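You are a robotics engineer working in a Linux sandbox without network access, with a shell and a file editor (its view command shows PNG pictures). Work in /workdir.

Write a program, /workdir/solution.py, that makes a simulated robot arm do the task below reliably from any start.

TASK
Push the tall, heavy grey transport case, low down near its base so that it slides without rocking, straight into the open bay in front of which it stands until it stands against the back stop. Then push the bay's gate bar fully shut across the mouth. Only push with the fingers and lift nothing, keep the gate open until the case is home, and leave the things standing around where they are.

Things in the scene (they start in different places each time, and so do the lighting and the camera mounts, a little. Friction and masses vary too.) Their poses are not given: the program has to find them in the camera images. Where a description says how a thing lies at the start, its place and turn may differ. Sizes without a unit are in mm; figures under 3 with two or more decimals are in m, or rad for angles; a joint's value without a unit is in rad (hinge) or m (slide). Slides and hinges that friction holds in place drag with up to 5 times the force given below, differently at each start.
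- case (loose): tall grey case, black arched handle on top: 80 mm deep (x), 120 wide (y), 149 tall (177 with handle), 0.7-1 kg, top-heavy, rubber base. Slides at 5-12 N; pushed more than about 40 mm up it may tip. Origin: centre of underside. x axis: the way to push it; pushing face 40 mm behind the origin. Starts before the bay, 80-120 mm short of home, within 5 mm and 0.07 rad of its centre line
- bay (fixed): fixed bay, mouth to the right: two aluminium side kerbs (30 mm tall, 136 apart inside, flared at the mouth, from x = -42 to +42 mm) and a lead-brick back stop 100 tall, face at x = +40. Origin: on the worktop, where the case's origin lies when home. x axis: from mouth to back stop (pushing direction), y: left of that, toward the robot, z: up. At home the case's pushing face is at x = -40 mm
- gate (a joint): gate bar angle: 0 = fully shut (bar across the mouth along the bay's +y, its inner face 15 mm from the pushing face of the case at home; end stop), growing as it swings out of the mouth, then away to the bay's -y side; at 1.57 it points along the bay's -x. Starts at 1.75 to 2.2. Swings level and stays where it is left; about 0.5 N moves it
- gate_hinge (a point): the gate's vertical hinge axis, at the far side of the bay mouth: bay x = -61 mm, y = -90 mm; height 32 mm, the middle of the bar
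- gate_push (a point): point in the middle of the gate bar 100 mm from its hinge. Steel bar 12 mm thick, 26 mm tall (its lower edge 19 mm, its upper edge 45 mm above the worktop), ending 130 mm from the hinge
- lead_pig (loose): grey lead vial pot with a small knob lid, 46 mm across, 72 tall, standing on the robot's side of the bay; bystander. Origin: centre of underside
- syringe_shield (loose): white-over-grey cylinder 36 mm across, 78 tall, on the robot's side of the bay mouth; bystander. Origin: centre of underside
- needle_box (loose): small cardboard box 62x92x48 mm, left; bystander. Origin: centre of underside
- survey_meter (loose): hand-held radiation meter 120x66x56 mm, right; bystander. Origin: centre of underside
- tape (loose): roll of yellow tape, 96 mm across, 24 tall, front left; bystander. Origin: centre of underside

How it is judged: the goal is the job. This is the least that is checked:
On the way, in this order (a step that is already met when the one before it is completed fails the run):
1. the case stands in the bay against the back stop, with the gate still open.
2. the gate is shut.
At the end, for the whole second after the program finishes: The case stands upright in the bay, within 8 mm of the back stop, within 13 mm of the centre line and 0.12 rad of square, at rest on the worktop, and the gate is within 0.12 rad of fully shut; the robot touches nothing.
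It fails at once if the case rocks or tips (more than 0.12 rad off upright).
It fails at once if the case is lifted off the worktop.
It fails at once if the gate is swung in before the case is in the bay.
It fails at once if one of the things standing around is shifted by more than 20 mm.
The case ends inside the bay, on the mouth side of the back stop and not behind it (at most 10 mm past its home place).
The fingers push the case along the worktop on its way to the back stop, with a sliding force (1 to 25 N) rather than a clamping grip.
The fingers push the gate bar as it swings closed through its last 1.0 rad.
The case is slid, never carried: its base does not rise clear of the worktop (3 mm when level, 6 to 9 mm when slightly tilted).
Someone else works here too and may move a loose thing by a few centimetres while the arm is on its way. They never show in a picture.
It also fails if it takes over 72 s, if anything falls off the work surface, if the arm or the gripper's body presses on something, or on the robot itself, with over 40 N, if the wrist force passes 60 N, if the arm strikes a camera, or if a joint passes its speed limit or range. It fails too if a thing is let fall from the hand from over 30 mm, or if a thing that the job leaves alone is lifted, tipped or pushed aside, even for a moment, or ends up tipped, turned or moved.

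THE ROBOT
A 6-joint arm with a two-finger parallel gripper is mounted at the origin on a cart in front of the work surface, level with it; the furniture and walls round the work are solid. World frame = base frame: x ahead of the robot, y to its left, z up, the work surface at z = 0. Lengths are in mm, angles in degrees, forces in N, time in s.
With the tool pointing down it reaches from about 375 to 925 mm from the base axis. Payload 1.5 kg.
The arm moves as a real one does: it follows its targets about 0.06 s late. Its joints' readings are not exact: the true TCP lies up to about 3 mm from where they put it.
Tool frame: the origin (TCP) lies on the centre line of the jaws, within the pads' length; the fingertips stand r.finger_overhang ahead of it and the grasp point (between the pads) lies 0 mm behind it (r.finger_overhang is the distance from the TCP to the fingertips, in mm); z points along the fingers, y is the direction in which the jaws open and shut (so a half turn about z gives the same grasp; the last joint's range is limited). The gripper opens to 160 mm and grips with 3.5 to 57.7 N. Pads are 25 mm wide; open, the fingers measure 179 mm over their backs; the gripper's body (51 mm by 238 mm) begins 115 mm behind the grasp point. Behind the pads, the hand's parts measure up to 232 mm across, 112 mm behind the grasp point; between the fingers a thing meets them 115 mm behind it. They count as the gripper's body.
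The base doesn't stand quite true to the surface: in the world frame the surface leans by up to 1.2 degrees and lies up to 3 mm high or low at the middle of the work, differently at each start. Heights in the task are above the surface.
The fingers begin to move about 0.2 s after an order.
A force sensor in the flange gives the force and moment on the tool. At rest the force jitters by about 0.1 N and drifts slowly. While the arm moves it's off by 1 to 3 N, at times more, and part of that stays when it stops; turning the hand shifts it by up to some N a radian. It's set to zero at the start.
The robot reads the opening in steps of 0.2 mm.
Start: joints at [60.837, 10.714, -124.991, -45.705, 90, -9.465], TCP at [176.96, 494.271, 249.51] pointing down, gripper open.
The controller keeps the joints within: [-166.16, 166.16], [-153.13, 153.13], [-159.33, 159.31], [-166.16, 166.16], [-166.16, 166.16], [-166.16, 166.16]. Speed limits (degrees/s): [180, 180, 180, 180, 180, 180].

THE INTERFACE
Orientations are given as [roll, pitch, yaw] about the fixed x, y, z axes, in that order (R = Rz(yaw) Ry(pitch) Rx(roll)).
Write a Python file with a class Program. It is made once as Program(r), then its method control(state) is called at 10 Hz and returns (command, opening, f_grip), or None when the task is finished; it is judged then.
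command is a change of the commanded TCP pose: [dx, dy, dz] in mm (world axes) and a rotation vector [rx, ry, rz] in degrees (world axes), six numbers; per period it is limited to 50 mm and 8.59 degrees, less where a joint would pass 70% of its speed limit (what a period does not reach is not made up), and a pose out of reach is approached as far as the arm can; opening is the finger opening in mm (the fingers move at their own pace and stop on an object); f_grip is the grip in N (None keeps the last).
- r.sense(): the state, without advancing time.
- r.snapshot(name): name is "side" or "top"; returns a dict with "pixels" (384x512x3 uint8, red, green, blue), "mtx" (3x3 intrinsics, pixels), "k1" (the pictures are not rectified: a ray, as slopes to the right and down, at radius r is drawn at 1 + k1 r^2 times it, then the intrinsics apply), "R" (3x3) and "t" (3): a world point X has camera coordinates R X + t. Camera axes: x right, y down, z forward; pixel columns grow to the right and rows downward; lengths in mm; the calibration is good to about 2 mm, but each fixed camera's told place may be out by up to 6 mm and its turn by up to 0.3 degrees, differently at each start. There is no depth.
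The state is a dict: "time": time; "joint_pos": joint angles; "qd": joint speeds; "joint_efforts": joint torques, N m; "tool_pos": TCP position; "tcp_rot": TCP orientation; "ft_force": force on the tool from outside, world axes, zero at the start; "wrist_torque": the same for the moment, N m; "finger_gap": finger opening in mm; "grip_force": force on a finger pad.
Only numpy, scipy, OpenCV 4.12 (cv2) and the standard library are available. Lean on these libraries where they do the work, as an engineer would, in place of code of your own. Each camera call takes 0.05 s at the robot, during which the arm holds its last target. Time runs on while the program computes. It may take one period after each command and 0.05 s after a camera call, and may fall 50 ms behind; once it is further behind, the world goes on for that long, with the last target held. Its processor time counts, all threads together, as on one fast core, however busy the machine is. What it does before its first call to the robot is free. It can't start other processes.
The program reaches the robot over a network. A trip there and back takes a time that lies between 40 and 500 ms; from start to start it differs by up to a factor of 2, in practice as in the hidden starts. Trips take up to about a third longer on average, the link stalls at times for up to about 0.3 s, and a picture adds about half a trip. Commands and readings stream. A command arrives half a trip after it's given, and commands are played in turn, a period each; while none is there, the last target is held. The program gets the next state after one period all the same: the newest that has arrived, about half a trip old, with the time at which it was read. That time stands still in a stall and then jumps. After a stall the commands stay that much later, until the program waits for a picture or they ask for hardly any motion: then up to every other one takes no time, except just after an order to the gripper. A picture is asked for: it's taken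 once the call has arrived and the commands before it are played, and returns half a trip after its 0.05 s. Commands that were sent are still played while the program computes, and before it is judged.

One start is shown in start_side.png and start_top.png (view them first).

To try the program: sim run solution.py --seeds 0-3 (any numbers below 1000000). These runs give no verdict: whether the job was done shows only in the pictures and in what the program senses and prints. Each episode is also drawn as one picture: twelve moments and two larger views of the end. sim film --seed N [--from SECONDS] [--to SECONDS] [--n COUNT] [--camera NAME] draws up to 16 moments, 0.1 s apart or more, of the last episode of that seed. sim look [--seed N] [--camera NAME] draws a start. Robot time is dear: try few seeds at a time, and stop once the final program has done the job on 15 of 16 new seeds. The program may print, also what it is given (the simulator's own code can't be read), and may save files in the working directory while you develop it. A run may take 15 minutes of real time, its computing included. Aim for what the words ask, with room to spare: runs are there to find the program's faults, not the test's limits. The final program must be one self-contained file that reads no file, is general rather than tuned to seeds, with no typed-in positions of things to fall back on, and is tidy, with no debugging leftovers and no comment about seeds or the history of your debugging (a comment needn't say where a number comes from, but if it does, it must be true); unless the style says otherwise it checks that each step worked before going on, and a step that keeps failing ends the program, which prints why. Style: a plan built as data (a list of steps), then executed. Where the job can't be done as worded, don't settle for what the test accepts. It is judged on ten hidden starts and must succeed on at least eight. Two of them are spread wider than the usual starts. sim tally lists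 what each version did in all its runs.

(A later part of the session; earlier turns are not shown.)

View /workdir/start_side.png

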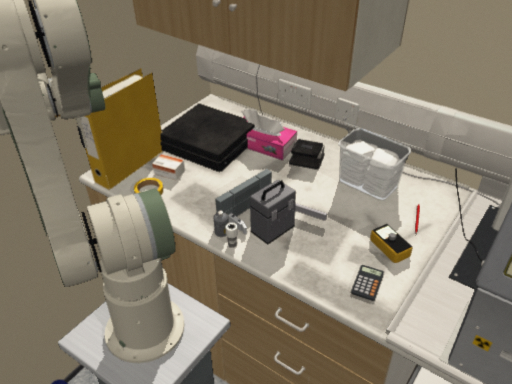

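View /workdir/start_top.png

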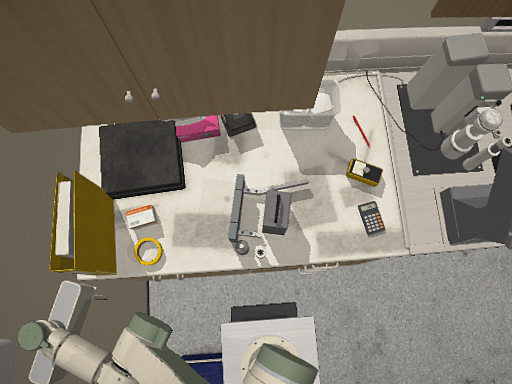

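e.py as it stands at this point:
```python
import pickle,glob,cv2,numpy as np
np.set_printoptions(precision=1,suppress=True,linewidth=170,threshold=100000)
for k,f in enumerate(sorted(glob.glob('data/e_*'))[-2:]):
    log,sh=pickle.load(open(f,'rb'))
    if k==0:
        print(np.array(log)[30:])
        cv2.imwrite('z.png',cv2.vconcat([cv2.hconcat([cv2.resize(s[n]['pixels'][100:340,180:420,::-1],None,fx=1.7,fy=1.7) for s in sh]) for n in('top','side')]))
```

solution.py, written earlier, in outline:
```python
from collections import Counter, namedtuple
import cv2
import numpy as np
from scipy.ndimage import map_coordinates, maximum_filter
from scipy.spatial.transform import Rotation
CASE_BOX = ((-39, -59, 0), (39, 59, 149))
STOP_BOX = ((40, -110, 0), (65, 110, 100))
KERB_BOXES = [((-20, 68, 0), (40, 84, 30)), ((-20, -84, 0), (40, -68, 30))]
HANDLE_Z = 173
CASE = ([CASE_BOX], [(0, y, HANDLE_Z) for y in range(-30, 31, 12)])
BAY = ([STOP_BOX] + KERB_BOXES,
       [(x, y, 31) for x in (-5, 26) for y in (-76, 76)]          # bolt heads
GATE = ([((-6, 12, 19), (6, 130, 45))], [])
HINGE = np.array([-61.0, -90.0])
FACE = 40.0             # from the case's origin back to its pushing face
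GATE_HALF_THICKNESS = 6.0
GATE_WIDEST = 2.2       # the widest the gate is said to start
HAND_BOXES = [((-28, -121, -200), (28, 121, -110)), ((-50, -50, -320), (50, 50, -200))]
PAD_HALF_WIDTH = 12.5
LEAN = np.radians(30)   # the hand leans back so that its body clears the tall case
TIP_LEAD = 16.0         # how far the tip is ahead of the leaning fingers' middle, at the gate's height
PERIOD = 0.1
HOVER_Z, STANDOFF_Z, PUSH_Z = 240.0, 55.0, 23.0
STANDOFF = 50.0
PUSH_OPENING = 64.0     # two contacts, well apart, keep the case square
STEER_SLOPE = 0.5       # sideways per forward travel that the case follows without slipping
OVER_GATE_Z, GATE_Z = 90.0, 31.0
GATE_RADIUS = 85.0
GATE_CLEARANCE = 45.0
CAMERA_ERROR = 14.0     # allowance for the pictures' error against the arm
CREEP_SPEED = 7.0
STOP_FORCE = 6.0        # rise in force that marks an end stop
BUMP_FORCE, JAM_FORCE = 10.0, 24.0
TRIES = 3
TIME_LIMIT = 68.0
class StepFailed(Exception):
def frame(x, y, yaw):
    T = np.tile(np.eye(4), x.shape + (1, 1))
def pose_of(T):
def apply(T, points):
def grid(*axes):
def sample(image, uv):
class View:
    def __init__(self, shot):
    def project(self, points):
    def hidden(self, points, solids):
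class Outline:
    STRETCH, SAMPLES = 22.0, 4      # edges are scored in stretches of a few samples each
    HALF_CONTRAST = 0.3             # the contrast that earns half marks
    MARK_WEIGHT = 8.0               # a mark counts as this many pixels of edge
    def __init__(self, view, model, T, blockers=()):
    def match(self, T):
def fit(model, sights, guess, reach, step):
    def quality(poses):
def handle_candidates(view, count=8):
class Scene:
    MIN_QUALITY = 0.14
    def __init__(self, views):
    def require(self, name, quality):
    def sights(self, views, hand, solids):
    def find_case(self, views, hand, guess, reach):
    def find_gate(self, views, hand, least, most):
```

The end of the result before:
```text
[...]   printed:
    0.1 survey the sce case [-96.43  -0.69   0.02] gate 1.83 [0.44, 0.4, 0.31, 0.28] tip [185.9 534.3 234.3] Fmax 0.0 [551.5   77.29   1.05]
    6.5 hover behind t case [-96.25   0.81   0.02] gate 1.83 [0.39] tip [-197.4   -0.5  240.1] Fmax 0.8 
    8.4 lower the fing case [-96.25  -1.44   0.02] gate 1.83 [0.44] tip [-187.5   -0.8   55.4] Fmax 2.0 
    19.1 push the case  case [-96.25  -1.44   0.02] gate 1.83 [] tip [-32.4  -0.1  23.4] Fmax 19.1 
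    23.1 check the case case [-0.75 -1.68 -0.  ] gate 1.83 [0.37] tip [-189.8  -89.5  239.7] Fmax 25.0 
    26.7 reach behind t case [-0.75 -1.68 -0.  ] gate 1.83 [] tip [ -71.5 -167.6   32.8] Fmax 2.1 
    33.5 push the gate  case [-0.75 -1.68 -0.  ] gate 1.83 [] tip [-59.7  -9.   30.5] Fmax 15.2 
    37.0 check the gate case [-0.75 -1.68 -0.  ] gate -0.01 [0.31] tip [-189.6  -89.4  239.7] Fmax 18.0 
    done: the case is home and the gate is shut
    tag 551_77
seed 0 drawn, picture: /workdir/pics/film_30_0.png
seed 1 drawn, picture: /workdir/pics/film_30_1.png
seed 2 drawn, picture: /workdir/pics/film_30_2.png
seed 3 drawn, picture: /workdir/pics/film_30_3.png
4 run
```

```bash
cd /workdir; cat > e.py <<'E'
import pickle,glob,cv2,numpy as np,sys
np.set_printoptions(precision=1,suppress=True,linewidth=170,threshold=100000)
log,sh,sc=pickle.load(open(sorted(glob.glob('data/r_*_%s.pkl'%sys.argv[1]))[-1],'rb'))
L=np.array(log);print(L[(L[:,0]>float(sys.argv[2]))&(L[:,0]<float(sys.argv[3]))][::int(sys.argv[4])])
E
python3 e.py 579_33 10 18.6 2; python3 e.py 579_33 30 33.5 1; python3 e.py 551_77 10 20 2
cat > m.py <<'E'
import pickle,glob,cv2,numpy as np,sys
rows=[]
for f in sorted(glob.glob('data/r_*'))[-int(sys.argv[1]):]:
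    log,sh,sc=pickle.load(open(f,'rb'));print(f)
    sh=sh[:3]+sh[-2:]
    T=[s['top']['pixels'][140:300,110:400,::-1] for s,_ in sh]+[sh[-1][0].get('side',sh[0][0]['side'])['pixels'][130:290,170:420,::-1]]
    rows.append(cv2.hconcat(T))
cv2.imwrite('z.png',cv2.resize(cv2.vconcat(rows),None,fx=1.17,fy=1.17))
E
python3 m.py 4
```

View /workdir/z.png

View /workdir/pics/film_30_0.png

```text
[[  10.1 -148.4    2.6   23.  -152.7    3.    26.9    0.3    0.1    0.3]
 [  10.3 -146.7    2.6   23.  -148.6    2.9   23.1   -0.4   -0.1    0.2]
 [  10.5 -142.5    2.6   23.  -147.5    2.4   23.2   -0.2   -0.2    0.3]
 [  10.7 -137.8    2.6   23.  -143.4    2.4   23.3   -0.1   -0.6    0.7]
 [  10.9 -133.1    2.6   23.  -138.5    2.7   23.1   -0.3   -0.3    0.4]
 [  11.1 -128.4    1.5   23.  -133.8    2.6   23.1   -0.6   -0.3   -0.1]
 [  11.3 -123.7    0.    23.  -129.3    2.3   23.    -0.7    0.6   -0.3]
 [  11.5 -118.9    0.    23.3 -126.9    0.3   22.4  -12.9    6.4    9.5]
 [  11.7 -114.2    0.    23.6 -122.    -0.1   22.6   -9.5    3.     6.5]
 [  11.9 -109.5    0.    23.7 -117.4   -0.4   22.7   -7.6    0.1    2.4]
 [  12.1 -104.8    0.    23.8 -112.6   -0.5   22.7   -6.1   -0.3    1.4]
 [  12.3 -100.     0.    23.8 -107.8   -0.5   22.8   -6.4    0.3    1.3]
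 [  12.5  -95.3    0.    23.9 -103.1   -0.5   22.9   -6.     0.2    1.6]
 [  12.7  -90.6    0.    24.   -98.4   -0.4   22.8   -6.7   -0.     1.4]
 [  12.9  -85.9    0.    24.   -93.9   -0.4   22.9   -6.5    0.2    1.7]
 [  13.1  -81.2    0.    24.1  -88.9   -0.4   22.9   -6.2   -0.1    1.5]
 [  13.3  -76.4    0.    24.1  -84.2   -0.4   23.    -6.7   -0.2    1.1]
 [  13.5  -71.7    0.    24.2  -79.7   -0.4   23.    -6.6    0.8    1.5]
 [  13.7  -67.     0.    24.3  -74.8   -0.4   23.    -6.3   -0.1    1.6]
 [  13.9  -62.3    0.    24.3  -70.3   -0.4   23.1   -6.8    0.2    1.4]
 [  14.1  -57.5    0.    24.4  -65.3   -0.4   23.1   -6.7    0.4    1.8]
 [  14.3  -54.6    0.    24.5  -60.6   -0.3   23.1   -6.3    0.1    1.5]
 [  14.5  -53.8    0.    24.5  -57.1   -0.3   23.2   -6.2   -0.2    1.3]
 [  14.7  -52.9    0.    24.5  -56.1   -0.3   23.2   -6.4   -0.1    1. ]
 [  14.9  -51.5    0.    24.6  -55.7   -0.3   23.2   -7.4    0.1    1. ]
 [  15.1  -50.     0.    24.6  -54.    -0.2   23.2   -6.2    0.1    1.1]
 [  15.3  -48.5    0.    24.7  -52.5   -0.2   23.2   -6.2    0.     0.9]
 [  15.5  -47.1    0.    24.7  -51.2   -0.2   23.2   -6.5    0.1    1. ]
 [  15.7  -45.6    0.    24.7  -49.6   -0.2   23.2   -6.2   -0.4    0.5]
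 [  15.9  -44.2    0.    24.8  -48.2   -0.2   23.3   -6.    -0.2    0.6]
 [  16.1  -42.7    0.    24.8  -46.7   -0.1   23.3   -5.9   -0.1    0.9]
 [  16.3  -41.3    0.    24.8  -45.3   -0.1   23.3   -6.2    0.1    0.6]
 [  16.5  -39.8    0.    24.8  -43.8   -0.1   23.3   -6.1   -0.1    0.7]
 [  16.7  -38.4    0.    24.9  -42.9   -0.1   23.3   -6.3    0.7    0.6]
 [  16.9  -36.9    0.    24.9  -41.3   -0.1   23.3   -5.9   -0.7    0.5]
 [  17.1  -35.5    0.    24.9  -39.8   -0.1   23.3   -6.1   -0.3    1.1]
 [  17.3  -34.     0.    25.1  -39.3   -0.2   23.2  -11.5    1.8    4.9]
 [  17.5  -34.     0.    25.1  -39.1   -0.5   23.1  -17.     3.9    9.2]
 [  17.9  -39.     0.    25.1  -39.    -0.6   23.1  -18.9    4.8   10.5]
 [  18.1  -50.7    0.    25.1  -39.4   -0.3   23.5   -3.7   -1.    -1.2]
 [  18.3  -64.     0.    25.1  -48.     0.6   24.8    0.3   -0.3    0.3]
 [  18.5  -77.3    0.    25.1  -61.1    0.    25.2    0.5    0.1    0.1]]
[[  30.1  -80.2  -13.1   31.   -96.6  -23.3   31.    -1.2   -2.9    0.4]
 [  30.1  -76.6  -11.5   31.   -94.5  -21.6   31.    -1.5   -2.4    0.7]
 [  30.1  -73.8  -10.4   31.   -94.5  -21.6   31.    -1.5   -2.4    0.7]
 [  30.4  -71.9   -9.7   31.   -86.4  -16.3   31.    -1.    -2.7   -0. ]
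 [  30.5  -70.9   -9.4   31.   -83.2  -14.5   31.    -1.5   -2.4    0.5]
 [  30.6  -70.7   -9.4   31.   -79.3  -12.6   30.9   -1.5   -2.7    0.3]
 [  30.7  -70.3   -9.4   31.   -75.6  -11.    30.9   -1.5   -1.6    0.7]
 [  30.8  -69.8   -9.4   31.   -73.1   -9.9   30.9   -1.2   -1.7    0.8]
 [  30.9  -69.    -9.4   31.   -71.5   -9.2   30.9   -1.7   -1.9    0.7]
 [  31.   -68.2   -9.4   31.   -70.7   -8.9   30.8   -1.8   -2.2    0.8]
 [  31.1  -67.4   -9.4   31.   -70.3   -8.7   30.9   -2.    -1.7    0.5]
 [  31.2  -66.6   -9.4   31.   -69.7   -8.6   30.8   -1.9   -0.8    0.8]
 [  31.3  -65.8   -9.4   31.   -68.8   -8.6   30.8   -1.7    0.1    0.5]
 [  31.4  -65.1   -9.4   31.   -67.9   -8.6   30.8   -2.1    0.8    1.1]
 [  31.5  -64.3   -9.4   31.   -67.1   -8.6   30.8   -2.2    1.3    1.2]
 [  31.6  -63.5   -9.4   31.   -66.5   -8.7   30.7   -2.2    1.5    0.6]
 [  31.7  -62.7   -9.4   31.   -65.8   -8.9   30.7   -2.9    2.     0.9]
 [  31.8  -61.9   -9.4   31.   -65.6   -9.    30.5   -6.2    3.9    3.8]
 [  31.8  -61.1   -9.4   31.   -65.6   -9.    30.5   -7.     4.2    4.8]
 [  31.8  -60.4   -9.4   31.   -65.6   -9.    30.5   -7.     4.2    4.8]
 [  32.1  -60.4   -9.4   31.   -65.3   -9.1   30.3  -15.1    8.7   11.6]
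 [  32.2  -60.4   -9.4   31.   -65.2   -9.1   30.2  -17.7   10.1   14.3]
 [  32.6  -62.    -9.4   31.   -65.1   -9.2   30.   -24.6   14.1   20.1]
 [  32.7  -65.4   -9.4   31.   -65.    -9.2   30.   -24.5   14.2   20.4]
 [  32.8  -70.4   -9.4   31.   -65.1   -9.2   30.   -22.    13.5   18.3]
 [  32.9  -77.    -9.4   31.   -65.5   -9.1   30.3   -8.9    5.9    6.2]
 [  33.   -83.7   -9.4   31.   -67.2   -9.7   31.4    0.6   -0.4    0.4]
 [  33.1  -90.4   -9.4   31.   -74.    -9.7   31.1    1.4   -0.3    0.2]
 [  33.2  -95.4   -9.4   31.   -81.5   -9.5   31.1    1.4   -0.9    0.3]
 [  33.3  -98.7   -9.4   31.   -88.    -9.6   31.2    1.2   -0.2    0.1]
 [  33.4 -100.4   -9.4   31.   -94.4   -9.8   31.2    0.    -0.4    0.4]]
[[  10.1 -155.    -2.1   23.  -159.3   -1.6   26.8    0.1    0.3   -0.2]
 [  10.3 -153.2   -2.1   23.  -155.2   -1.9   23.    -0.8    0.2    0.4]
 [  10.5 -149.1   -2.1   23.  -153.8   -2.4   23.3   -0.8    0.8    0.5]
 [  10.7 -144.4   -2.1   23.  -149.8   -2.3   23.3   -0.5   -0.2   -0.1]
 [  10.9 -139.7   -2.1   23.  -145.1   -2.1   23.1   -0.4    0.1   -0.3]
 [  11.1 -135.    -1.1   23.  -140.9   -2.1   23.    -0.2    0.1   -0.5]
 [  11.3 -130.3    0.    23.  -136.5   -2.    23.1   -1.1    0.3   -0.5]
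 [  11.5 -125.6    0.    23.  -131.9   -0.1   22.9   -0.7    0.8   -0.3]
 [  11.7 -120.9    0.    23.1 -128.3    0.5   22.5   -7.4    2.8    5.2]
 [  11.9 -116.2    0.    23.3 -124.3    0.3   22.4   -8.6    3.2    6.2]
 [  12.1 -111.5    0.    23.4 -119.8   -0.2   22.5   -7.2    0.8    3. ]
 [  12.3 -106.9    0.    23.5 -115.    -0.3   22.6   -6.4    0.5    2.2]
 [  12.5 -102.2    0.    23.6 -110.5   -0.3   22.7   -6.1   -0.1    1.8]
 [  12.7  -97.5    0.    23.6 -105.6   -0.3   22.8   -6.2    0.4    1.7]
 [  12.9  -92.8    0.    23.7 -101.1   -0.2   22.8   -6.2   -0.1    1.5]
 [  13.1  -88.1    0.    23.8  -96.4   -0.2   22.9   -6.1    0.4    1.8]
 [  13.3  -83.4    0.    23.9  -91.5   -0.2   22.9   -6.7    0.4    1.6]
 [  13.5  -78.7    0.    23.9  -86.7   -0.2   23.    -5.6    0.     1.5]
 [  13.7  -74.     0.    24.   -81.9   -0.1   23.1   -6.2    0.2    1.7]
 [  13.9  -69.3    0.    24.1  -77.3   -0.1   23.1   -6.5    0.3    1.7]
 [  14.1  -64.6    0.    24.1  -72.6   -0.2   23.2   -6.3    0.8    1.8]
 [  14.3  -59.9    0.    24.2  -68.1   -0.1   23.3   -6.     0.     1.5]
 [  14.5  -55.8    0.    24.3  -63.2   -0.2   23.3   -6.2    0.4    1.8]
 [  14.7  -54.     0.    24.3  -58.5   -0.1   23.4   -5.8    0.5    1.6]
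 [  14.9  -53.5    0.    24.4  -56.1   -0.1   23.4   -6.3    0.2    1.4]
 [  14.9  -52.2    0.    24.4  -55.9   -0.    23.4   -6.4    0.2    1.8]
 [  15.3  -50.7    0.    24.5  -55.6   -0.1   23.4   -8.6    1.     3. ]
 [  15.5  -49.3    0.    24.6  -53.9   -0.1   23.4   -6.5   -0.     1.5]
 [  15.7  -47.8    0.    24.6  -52.3   -0.    23.5   -5.6   -0.5    1. ]
 [  15.9  -46.4    0.    24.7  -50.8    0.    23.5   -6.     0.     1.1]
 [  16.1  -44.9    0.    24.7  -49.4    0.1   23.5   -5.9   -0.1    0.7]
 [  16.3  -43.5    0.    24.8  -48.     0.1   23.5   -6.    -0.2    1.4]
 [  16.5  -42.     0.    24.8  -46.5    0.1   23.6   -6.1    0.2    1. ]
 [  16.7  -40.5    0.    24.8  -45.     0.1   23.6   -6.2    0.2    1.2]
 [  16.9  -39.1    0.    24.9  -43.5    0.1   23.7   -5.8    0.4    0.7]
 [  17.1  -37.6    0.    24.9  -42.1    0.2   23.7   -5.5    0.3    1.1]
 [  17.3  -36.2    0.    25.   -40.6    0.2   23.7   -5.7   -0.1    0.9]
 [  17.5  -34.7    0.    25.   -39.2    0.2   23.7   -5.7    0.2    0.7]
 [  17.7  -33.3    0.    25.   -37.7    0.2   23.7   -5.3   -0.2    0.9]
 [  17.9  -31.8    0.    25.   -36.3    0.2   23.7   -5.8    0.2    0.7]
 [  18.1  -30.4    0.    25.1  -34.9    0.2   23.7   -5.6    0.2    1. ]
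 [  18.3  -28.9    0.    25.1  -33.4    0.3   23.8   -5.4   -0.2    0.9]
 [  18.5  -27.5    0.    25.3  -32.7    0.2   23.6  -10.1    1.7    4.6]
 [  18.7  -27.5    0.    25.3  -32.5   -0.    23.5  -15.9    4.8    9.4]
 [  19.2  -32.5    0.    25.3  -32.4   -0.    23.4  -20.1    6.7   13.2]
 [  19.4  -44.1    0.    25.3  -32.8    0.2   23.8   -4.3   -0.8   -0.6]
 [  19.6  -57.5    0.    25.3  -40.8    0.7   24.9    0.7    0.1    0.1]
 [  19.8  -70.8    0.    25.3  -55.8    0.    25.3   -0.    -1.1    0.1]
 [  20.   -82.5    0.    25.3  -69.3   -0.1   25.3    0.6    0.3    0.1]]
data/r_1799222315_533_18.pkl
data/r_1799222322_551_77.pkl
data/r_1799222322_572_-29.pkl
data/r_1799222323_579_33.pkl
```

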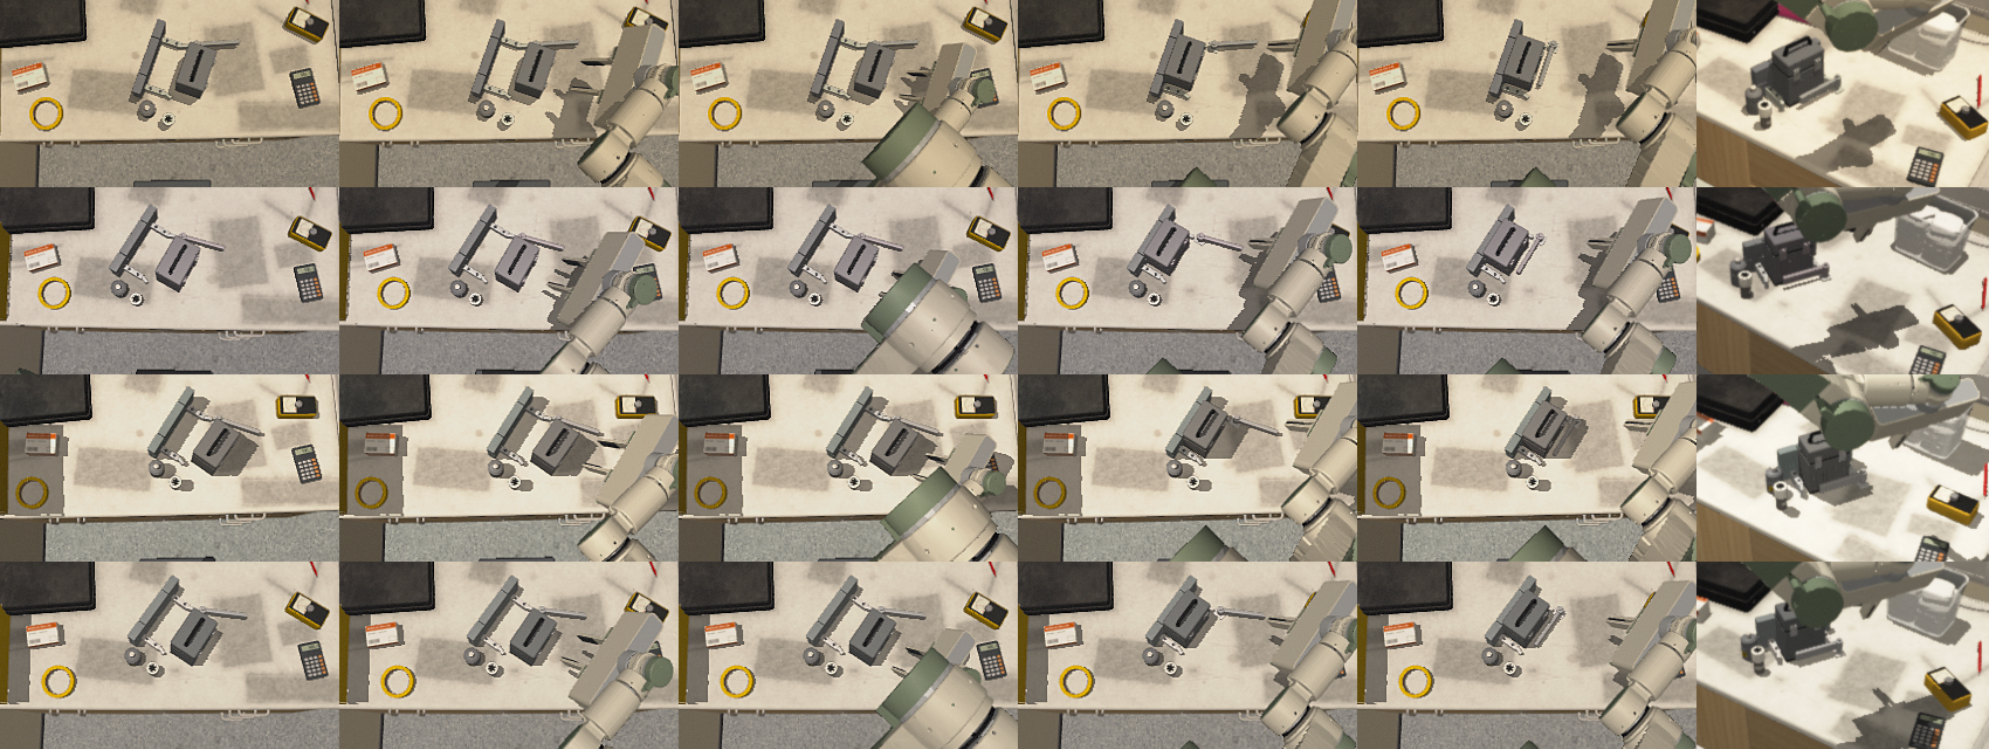

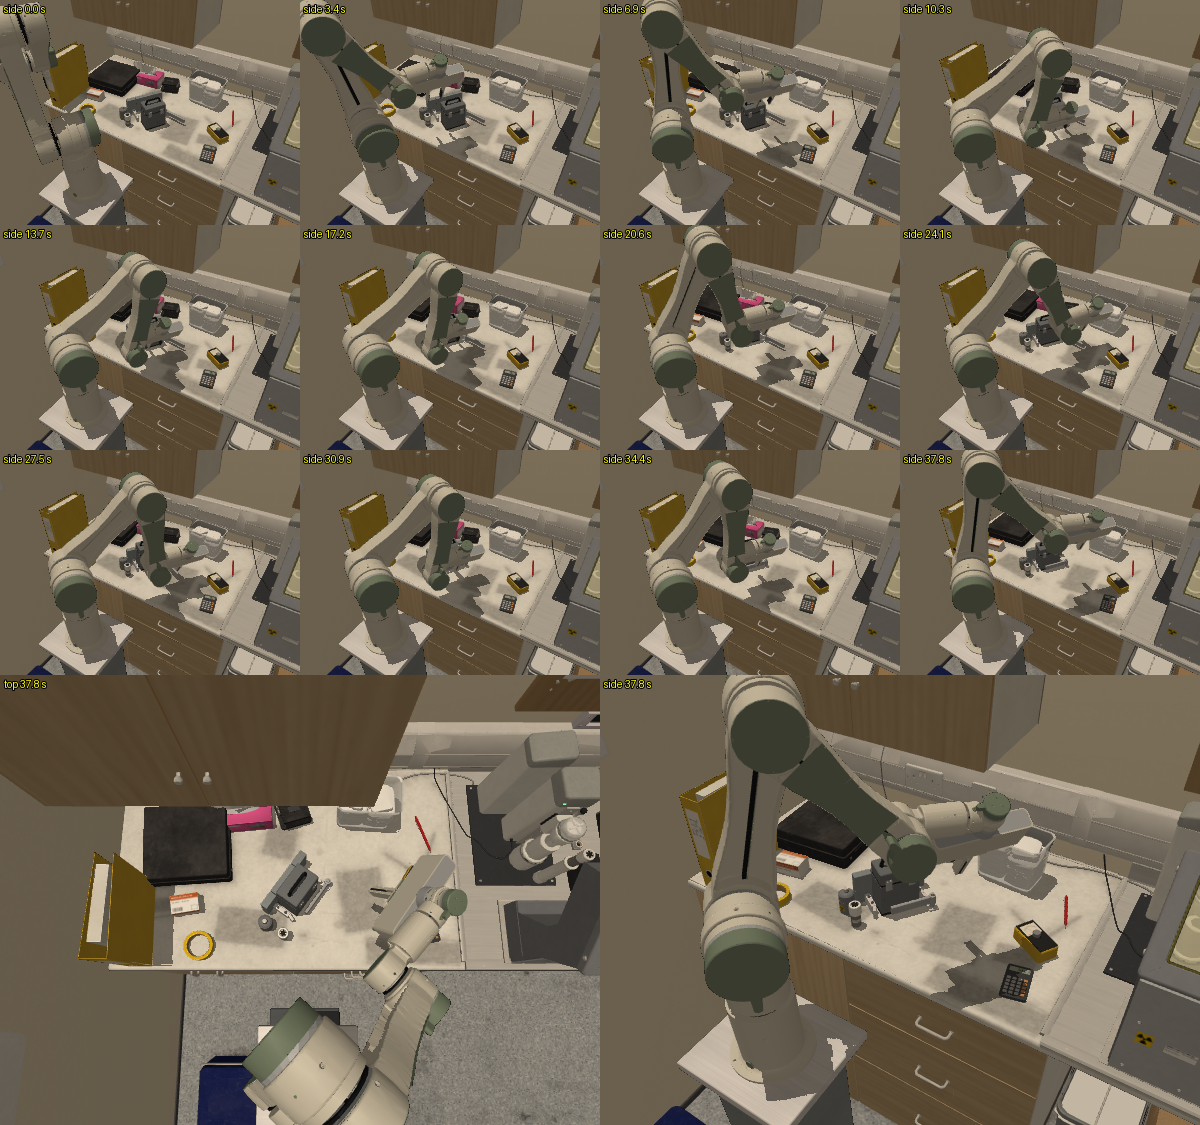

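```bash
cd /workdir; cat > fk.py <<'E'
import pickle,glob,numpy as np
from scipy.optimize import least_squares
from scipy.spatial.transform import Rotation as Ro
from solution import *
np.set_printoptions(precision=1,suppress=True,linewidth=170)
S=[st for f in glob.glob('data/r_*') for _,st in pickle.load(open(f,'rb'))[1]]
def fk(q,p,sg):
    d1,a2,a3,d4,d5,d6=p;q=np.radians(q);R=Ro.from_euler('z',q[0]);P=[np.array([0,0,d1])]
    R=R*Ro.from_euler('y',q[1]);P.append(P[-1]+R.apply([0,0,a2]))
    R=R*Ro.from_euler('y',-q[2]);P.append(P[-1]+R.apply([0,0,a3]))
    P.append(P[-1]+R.apply([0,d4,0]))
    R=R*Ro.from_euler('y',q[3]);P.append(P[-1]+R.apply([0,0,d5]))
    R=R*Ro.from_euler('z',sg*(q[4]-np.pi/2));P.append(P[-1]+R.apply([d6,0,0]))
    return np.array(P),R.apply([1,0,0])
for sg in(1,-1):
    r=least_squares(lambda p:np.concatenate([fk(s['joint_pos'],p,sg)[0][-1]-s['tool_pos'] for s in S]),[150,400,400,100,100,250.])
    print(sg,r.x,np.abs(r.fun).max())
    if np.abs(r.fun).max()<5:p,SG=r.x,sg
for bx,by,yaw in [(580,30,55),(510,-90,55),(480,-110,45),(480,150,45),(510,130,56),(500,-100,85),(480,150,85),(620,150,85),(620,-100,45)]:
  B=frame(bx,by,np.radians(yaw));Z=B[:3,:3]@[.5,0,-.866]
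  for nm,tip in [('start',(-200,0,23)),('home',(-40,0,23)),('gate',(-75,-170,31)),('shut',(-67,-9,31))]:
    X=apply(B,[tip])[0]-11*Z
    r=least_squares(lambda q:np.r_[fk(q,p,SG)[0][-1]-X,300*(fk(q,p,SG)[1]-Z)],[-40,45,-125,-70,115.])
    P=fk(r.x,p,SG)[0];Pb=apply(np.linalg.inv(B),P)
    print((bx,by,yaw),nm,r.x,'j6 %.0f'%(r.x[0]-yaw),'elbow',P[1],'w1(bay)',Pb[2],Pb[3],'w2',Pb[4])
E
python3 fk.py
```

```text
1 [339.6 420.5 333.9  86.3 206.5 264.2] 2.5579538487363607e-13
-1 [ -39.2  370.7  314.2  114.2  187.8 -192.5] 43.658750552556086
(580, 30, 55) start [ -43.4   51.4 -143.2  -99.8  119.6] j6 -98 elbow [ 238.8 -225.8  601.8] w1(bay) [-392.9  216.1  278.7] [-307.5  203.5  278.7] w2 [-337.6    0.   261.3]
(580, 30, 55) home [ -23.7   57.9 -135.4 -109.8  119.4] j6 -79 elbow [ 326.2 -143.1  563. ] w1(bay) [-302.5  184.2  238.1] [-217.8  201.2  238.1] w2 [-177.6    0.   261.3]
(580, 30, 55) gate [ -29.7   55.  -109.7  -77.8  119.9] j6 -85 elbow [ 299.2 -170.8  580.5] w1(bay) [-317.5   27.4  258.4] [-231.5   35.3  258.4] w2 [-212.6 -170.   269.3]
(580, 30, 55) shut [ -27.    55.1 -136.5 -106.2  119.7] j6 -82 elbow [ 307.4 -156.7  579.9] w1(bay) [-318.7  182.8  252.8] [-233.2  194.8  252.8] w2 [-204.6   -9.   269.3]
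(510, -90, 55) start [ -59.5   43.8 -138.8  -79.2  117.1] j6 -114 elbow [ 147.9 -250.8  642.9] w1(bay) [-333.   218.5  309.3] [-254.4  182.8  309.3] w2 [-337.6    0.   261.3]
(510, -90, 55) home [ -40.5   52.  -140.8  -99.7  119.8] j6 -96 elbow [ 251.8 -215.4  598.4] w1(bay) [-243.6  213.5  272.8] [-157.7  205.2  272.8] w2 [-177.6    0.   261.3]
(510, -90, 55) gate [ -42.2   51.2 -111.4  -68.5  119.7] j6 -97 elbow [ 242.8 -220.2  602.9] w1(bay) [-272.4   45.1  284.2] [-186.8   34.3  284.2] w2 [-212.6 -170.   269.3]
(510, -90, 55) shut [ -43.7   48.7 -140.1  -93.7  119.6] j6 -99 elbow [ 228.2 -218.   617.3] w1(bay) [-258.8  207.4  287.2] [-173.5  194.3  287.2] w2 [-204.6   -9.   269.3]
(480, -110, 45) start [ -67.1   47.2 -149.3  -94.3  117.6] j6 -112 elbow [ 120.3 -284.2  625.1] w1(bay) [-341.8  219.4  305.1] [-261.8  187.   305.1] w2 [-337.6    0.   261.3]
(480, -110, 45) home [ -45.3   58.1 -148.  -115.8  120. ] j6 -90 elbow [ 250.9 -253.7  562. ] w1(bay) [-262.8  206.9  262. ] [-176.5  206.5  262. ] w2 [-177.6    0.   261.3]
(480, -110, 45) gate [ -48.7   50.5 -120.5  -79.   119.9] j6 -94 elbow [ 214.5 -243.7  606.8] w1(bay) [-285.6   41.4  276.9] [-199.5   35.9  276.9] w2 [-212.6 -170.   269.3]
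(480, -110, 45) shut [ -49.    53.9 -148.  -109.7  119.9] j6 -94 elbow [ 223.1 -256.3  587.3] w1(bay) [-276.5  202.8  277.5] [-190.3  196.8  277.5] w2 [-204.6   -9.   269.3]
(480, 150, 45) start [ -39.8  180.7 -186.4 -280.1  119.9] j6 -85 elbow [ -3.9   3.3 -80.9] w1(bay) [-442.2  197.5  250.5] [-356.2  205.3  250.5] w2 [-337.6    0.   261.3]
(480, 150, 45) home [ -10.1  185.5 -208.9 -322.7  114.2] j6 -55 elbow [-39.4   7.  -79. ] w1(bay) [-360.5  111.5  196.6] [-289.7  160.8  196.6] w2 [-177.6    0.   261.3]
(480, 150, 45) gate [ -25.7   60.7 -138.9 -120.4  118.2] j6 -71 elbow [ 330.5 -158.9  545.2] w1(bay) [-361.2   -7.2  230.6] [-279.7   21.4  230.6] w2 [-212.6 -170.   269.3]
(480, 150, 45) shut [ -14.8  184.2 -205.  -315.4  115.6] j6 -60 elbow [-29.5   7.8 -79.8] w1(bay) [-378.9  119.   211.7] [-304.3  162.4  211.7] w2 [-204.6   -9.   269.3]
(510, 130, 56) start [ -39.1   69.7 -160.6 -137.3  119.9] j6 -95 elbow [ 306.  -248.8  485.4] w1(bay) [-405.2  213.1  271.9] [-319.2  205.4  271.9] w2 [-337.6    0.   261.3]
(510, 130, 56) home [ -14.5   68.1 -146.8 -135.8  118.1] j6 -71 elbow [377.8 -97.9 496.1] w1(bay) [-326.6  162.4  222.3] [-245.2  191.1  222.3] w2 [-177.6    0.   261.3]
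(510, 130, 56) gate [ -23.9   54.7 -126.1  -96.6  119.5] j6 -80 elbow [ 313.8 -139.   582.4] w1(bay) [-333.6   17.1  248.5] [-248.6   32.2  248.5] w2 [-212.6 -170.   269.3]
(510, 130, 56) shut [ -18.6   65.8 -149.1 -133.7  118.8] j6 -75 elbow [ 363.6 -122.5  511.6] w1(bay) [-342.   164.9  238. ] [-258.7  187.8  238. ] w2 [-204.6   -9.   269.3]
(500, -100, 85) start [ -50.6   44.7 -108.8  -41.   110.5] j6 -136 elbow [ 187.7 -228.3  638.6] w1(bay) [-261.7  195.3  340. ] [-201.3  133.6  340. ] w2 [-337.6    0.   261.3]
(500, -100, 85) home [ -38.6   42.3 -125.3  -59.9  114.6] j6 -124 elbow [ 221.1 -176.8  650.4] w1(bay) [-140.5  211.5  324.2] [-68.6 163.7 324.2] w2 [-177.6   -0.   261.3]
(500, -100, 85) gate [-33.5  52.2 -92.8 -39.6 116.1] j6 -118 elbow [ 277.1 -183.1  597.4] w1(bay) [-193.6   46.2  324.1] [-117.7    5.   324.1] w2 [-212.6 -170.   269.3]
(500, -100, 85) shut [ -40.4   41.5 -121.6  -54.6  114.1] j6 -125 elbow [ 212.3 -180.6  654.4] w1(bay) [-161.5  200.6  334.8] [-91.2 150.6 334.8] w2 [-204.6   -9.   269.3]
(480, 150, 85) start [ -32.7   42.7 -138.1  -75.8  116.3] j6 -118 elbow [ 240.  -153.8  648.7] w1(bay) [-321.5  216.7  314.8] [-245.   176.6  314.8] w2 [-337.6    0.   261.3]
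(480, 150, 85) home [ -14.    50.8 -142.1  -97.7  119.6] j6 -99 elbow [316.  -78.8 605.5] w1(bay) [-230.7  216.6  279.9] [-145.4  203.1  279.9] w2 [-177.6    0.   261.3]
(480, 150, 85) gate [ -14.7   50.3 -112.2  -66.9  119.5] j6 -100 elbow [313.1 -82.3 607.9] w1(bay) [-262.9   47.1  289.4] [-177.9   32.5  289.4] w2 [-212.6 -170.   269.3]
(480, 150, 85) shut [ -17.1   47.3 -140.9  -91.3  119.3] j6 -102 elbow [295.4 -90.9 624.6] w1(bay) [-246.   209.5  294.1] [-161.6  191.4  294.1] w2 [-204.6   -9.   269.3]
(620, 150, 85) start [ -25.5   47.9 -114.9  -61.4  117.9] j6 -111 elbow [ 281.7 -134.5  621.3] w1(bay) [-347.5  219.8  302.3] [-266.6  189.5  302.3] w2 [-337.6    0.   261.3]
(620, 150, 85) home [ -10.8   51.5 -117.5  -75.7  119.8] j6 -96 elbow [323.5 -61.4 601.1] w1(bay) [-242.8  213.7  273.2] [-156.9  205.1  273.2] w2 [-177.6    0.   261.3]
(620, 150, 85) gate [-12.1  59.8 -83.3 -49.  119.7] j6 -97 elbow [355.4 -76.  551. ] w1(bay) [-272.9   45.   283.9] [-187.2   34.4  283.9] w2 [-212.6 -170.   269.3]
(620, 150, 85) shut [ -13.2   49.9 -116.2  -71.4  119.7] j6 -98 elbow [313.1 -73.4 610.4] w1(bay) [-260.7  207.   286.2] [-175.3  194.7  286.2] w2 [-204.6   -9.   269.3]
(620, -100, 45) start [ -51.4   50.5 -134.3  -91.1  119.8] j6 -96 elbow [ 202.4 -253.3  607.3] w1(bay) [-400.6  214.3  274.5] [-314.8  204.8  274.5] w2 [-337.6    0.   261.3]
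(620, -100, 45) home [ -33.7   56.5 -126.8  -99.8  119.4] j6 -79 elbow [ 292.  -194.4  571.4] w1(bay) [-302.6  184.2  238. ] [-217.9  201.2  238. ] w2 [-177.6    0.   261.3]
(620, -100, 45) gate [-39.3  57.6 -99.5 -70.4 119.8] j6 -84 elbow [ 274.9 -224.6  564.9] w1(bay) [-319.1   26.4  257.4] [-233.2   35.1  257.4] w2 [-212.6 -170.   269.3]
(620, -100, 45) shut [ -36.7   54.1 -127.6  -96.5  119.7] j6 -82 elbow [ 273.3 -203.5  585.9] w1(bay) [-319.8  182.1  252.1] [-234.4  194.6  252.1] w2 [-204.6   -9.   269.3]
```

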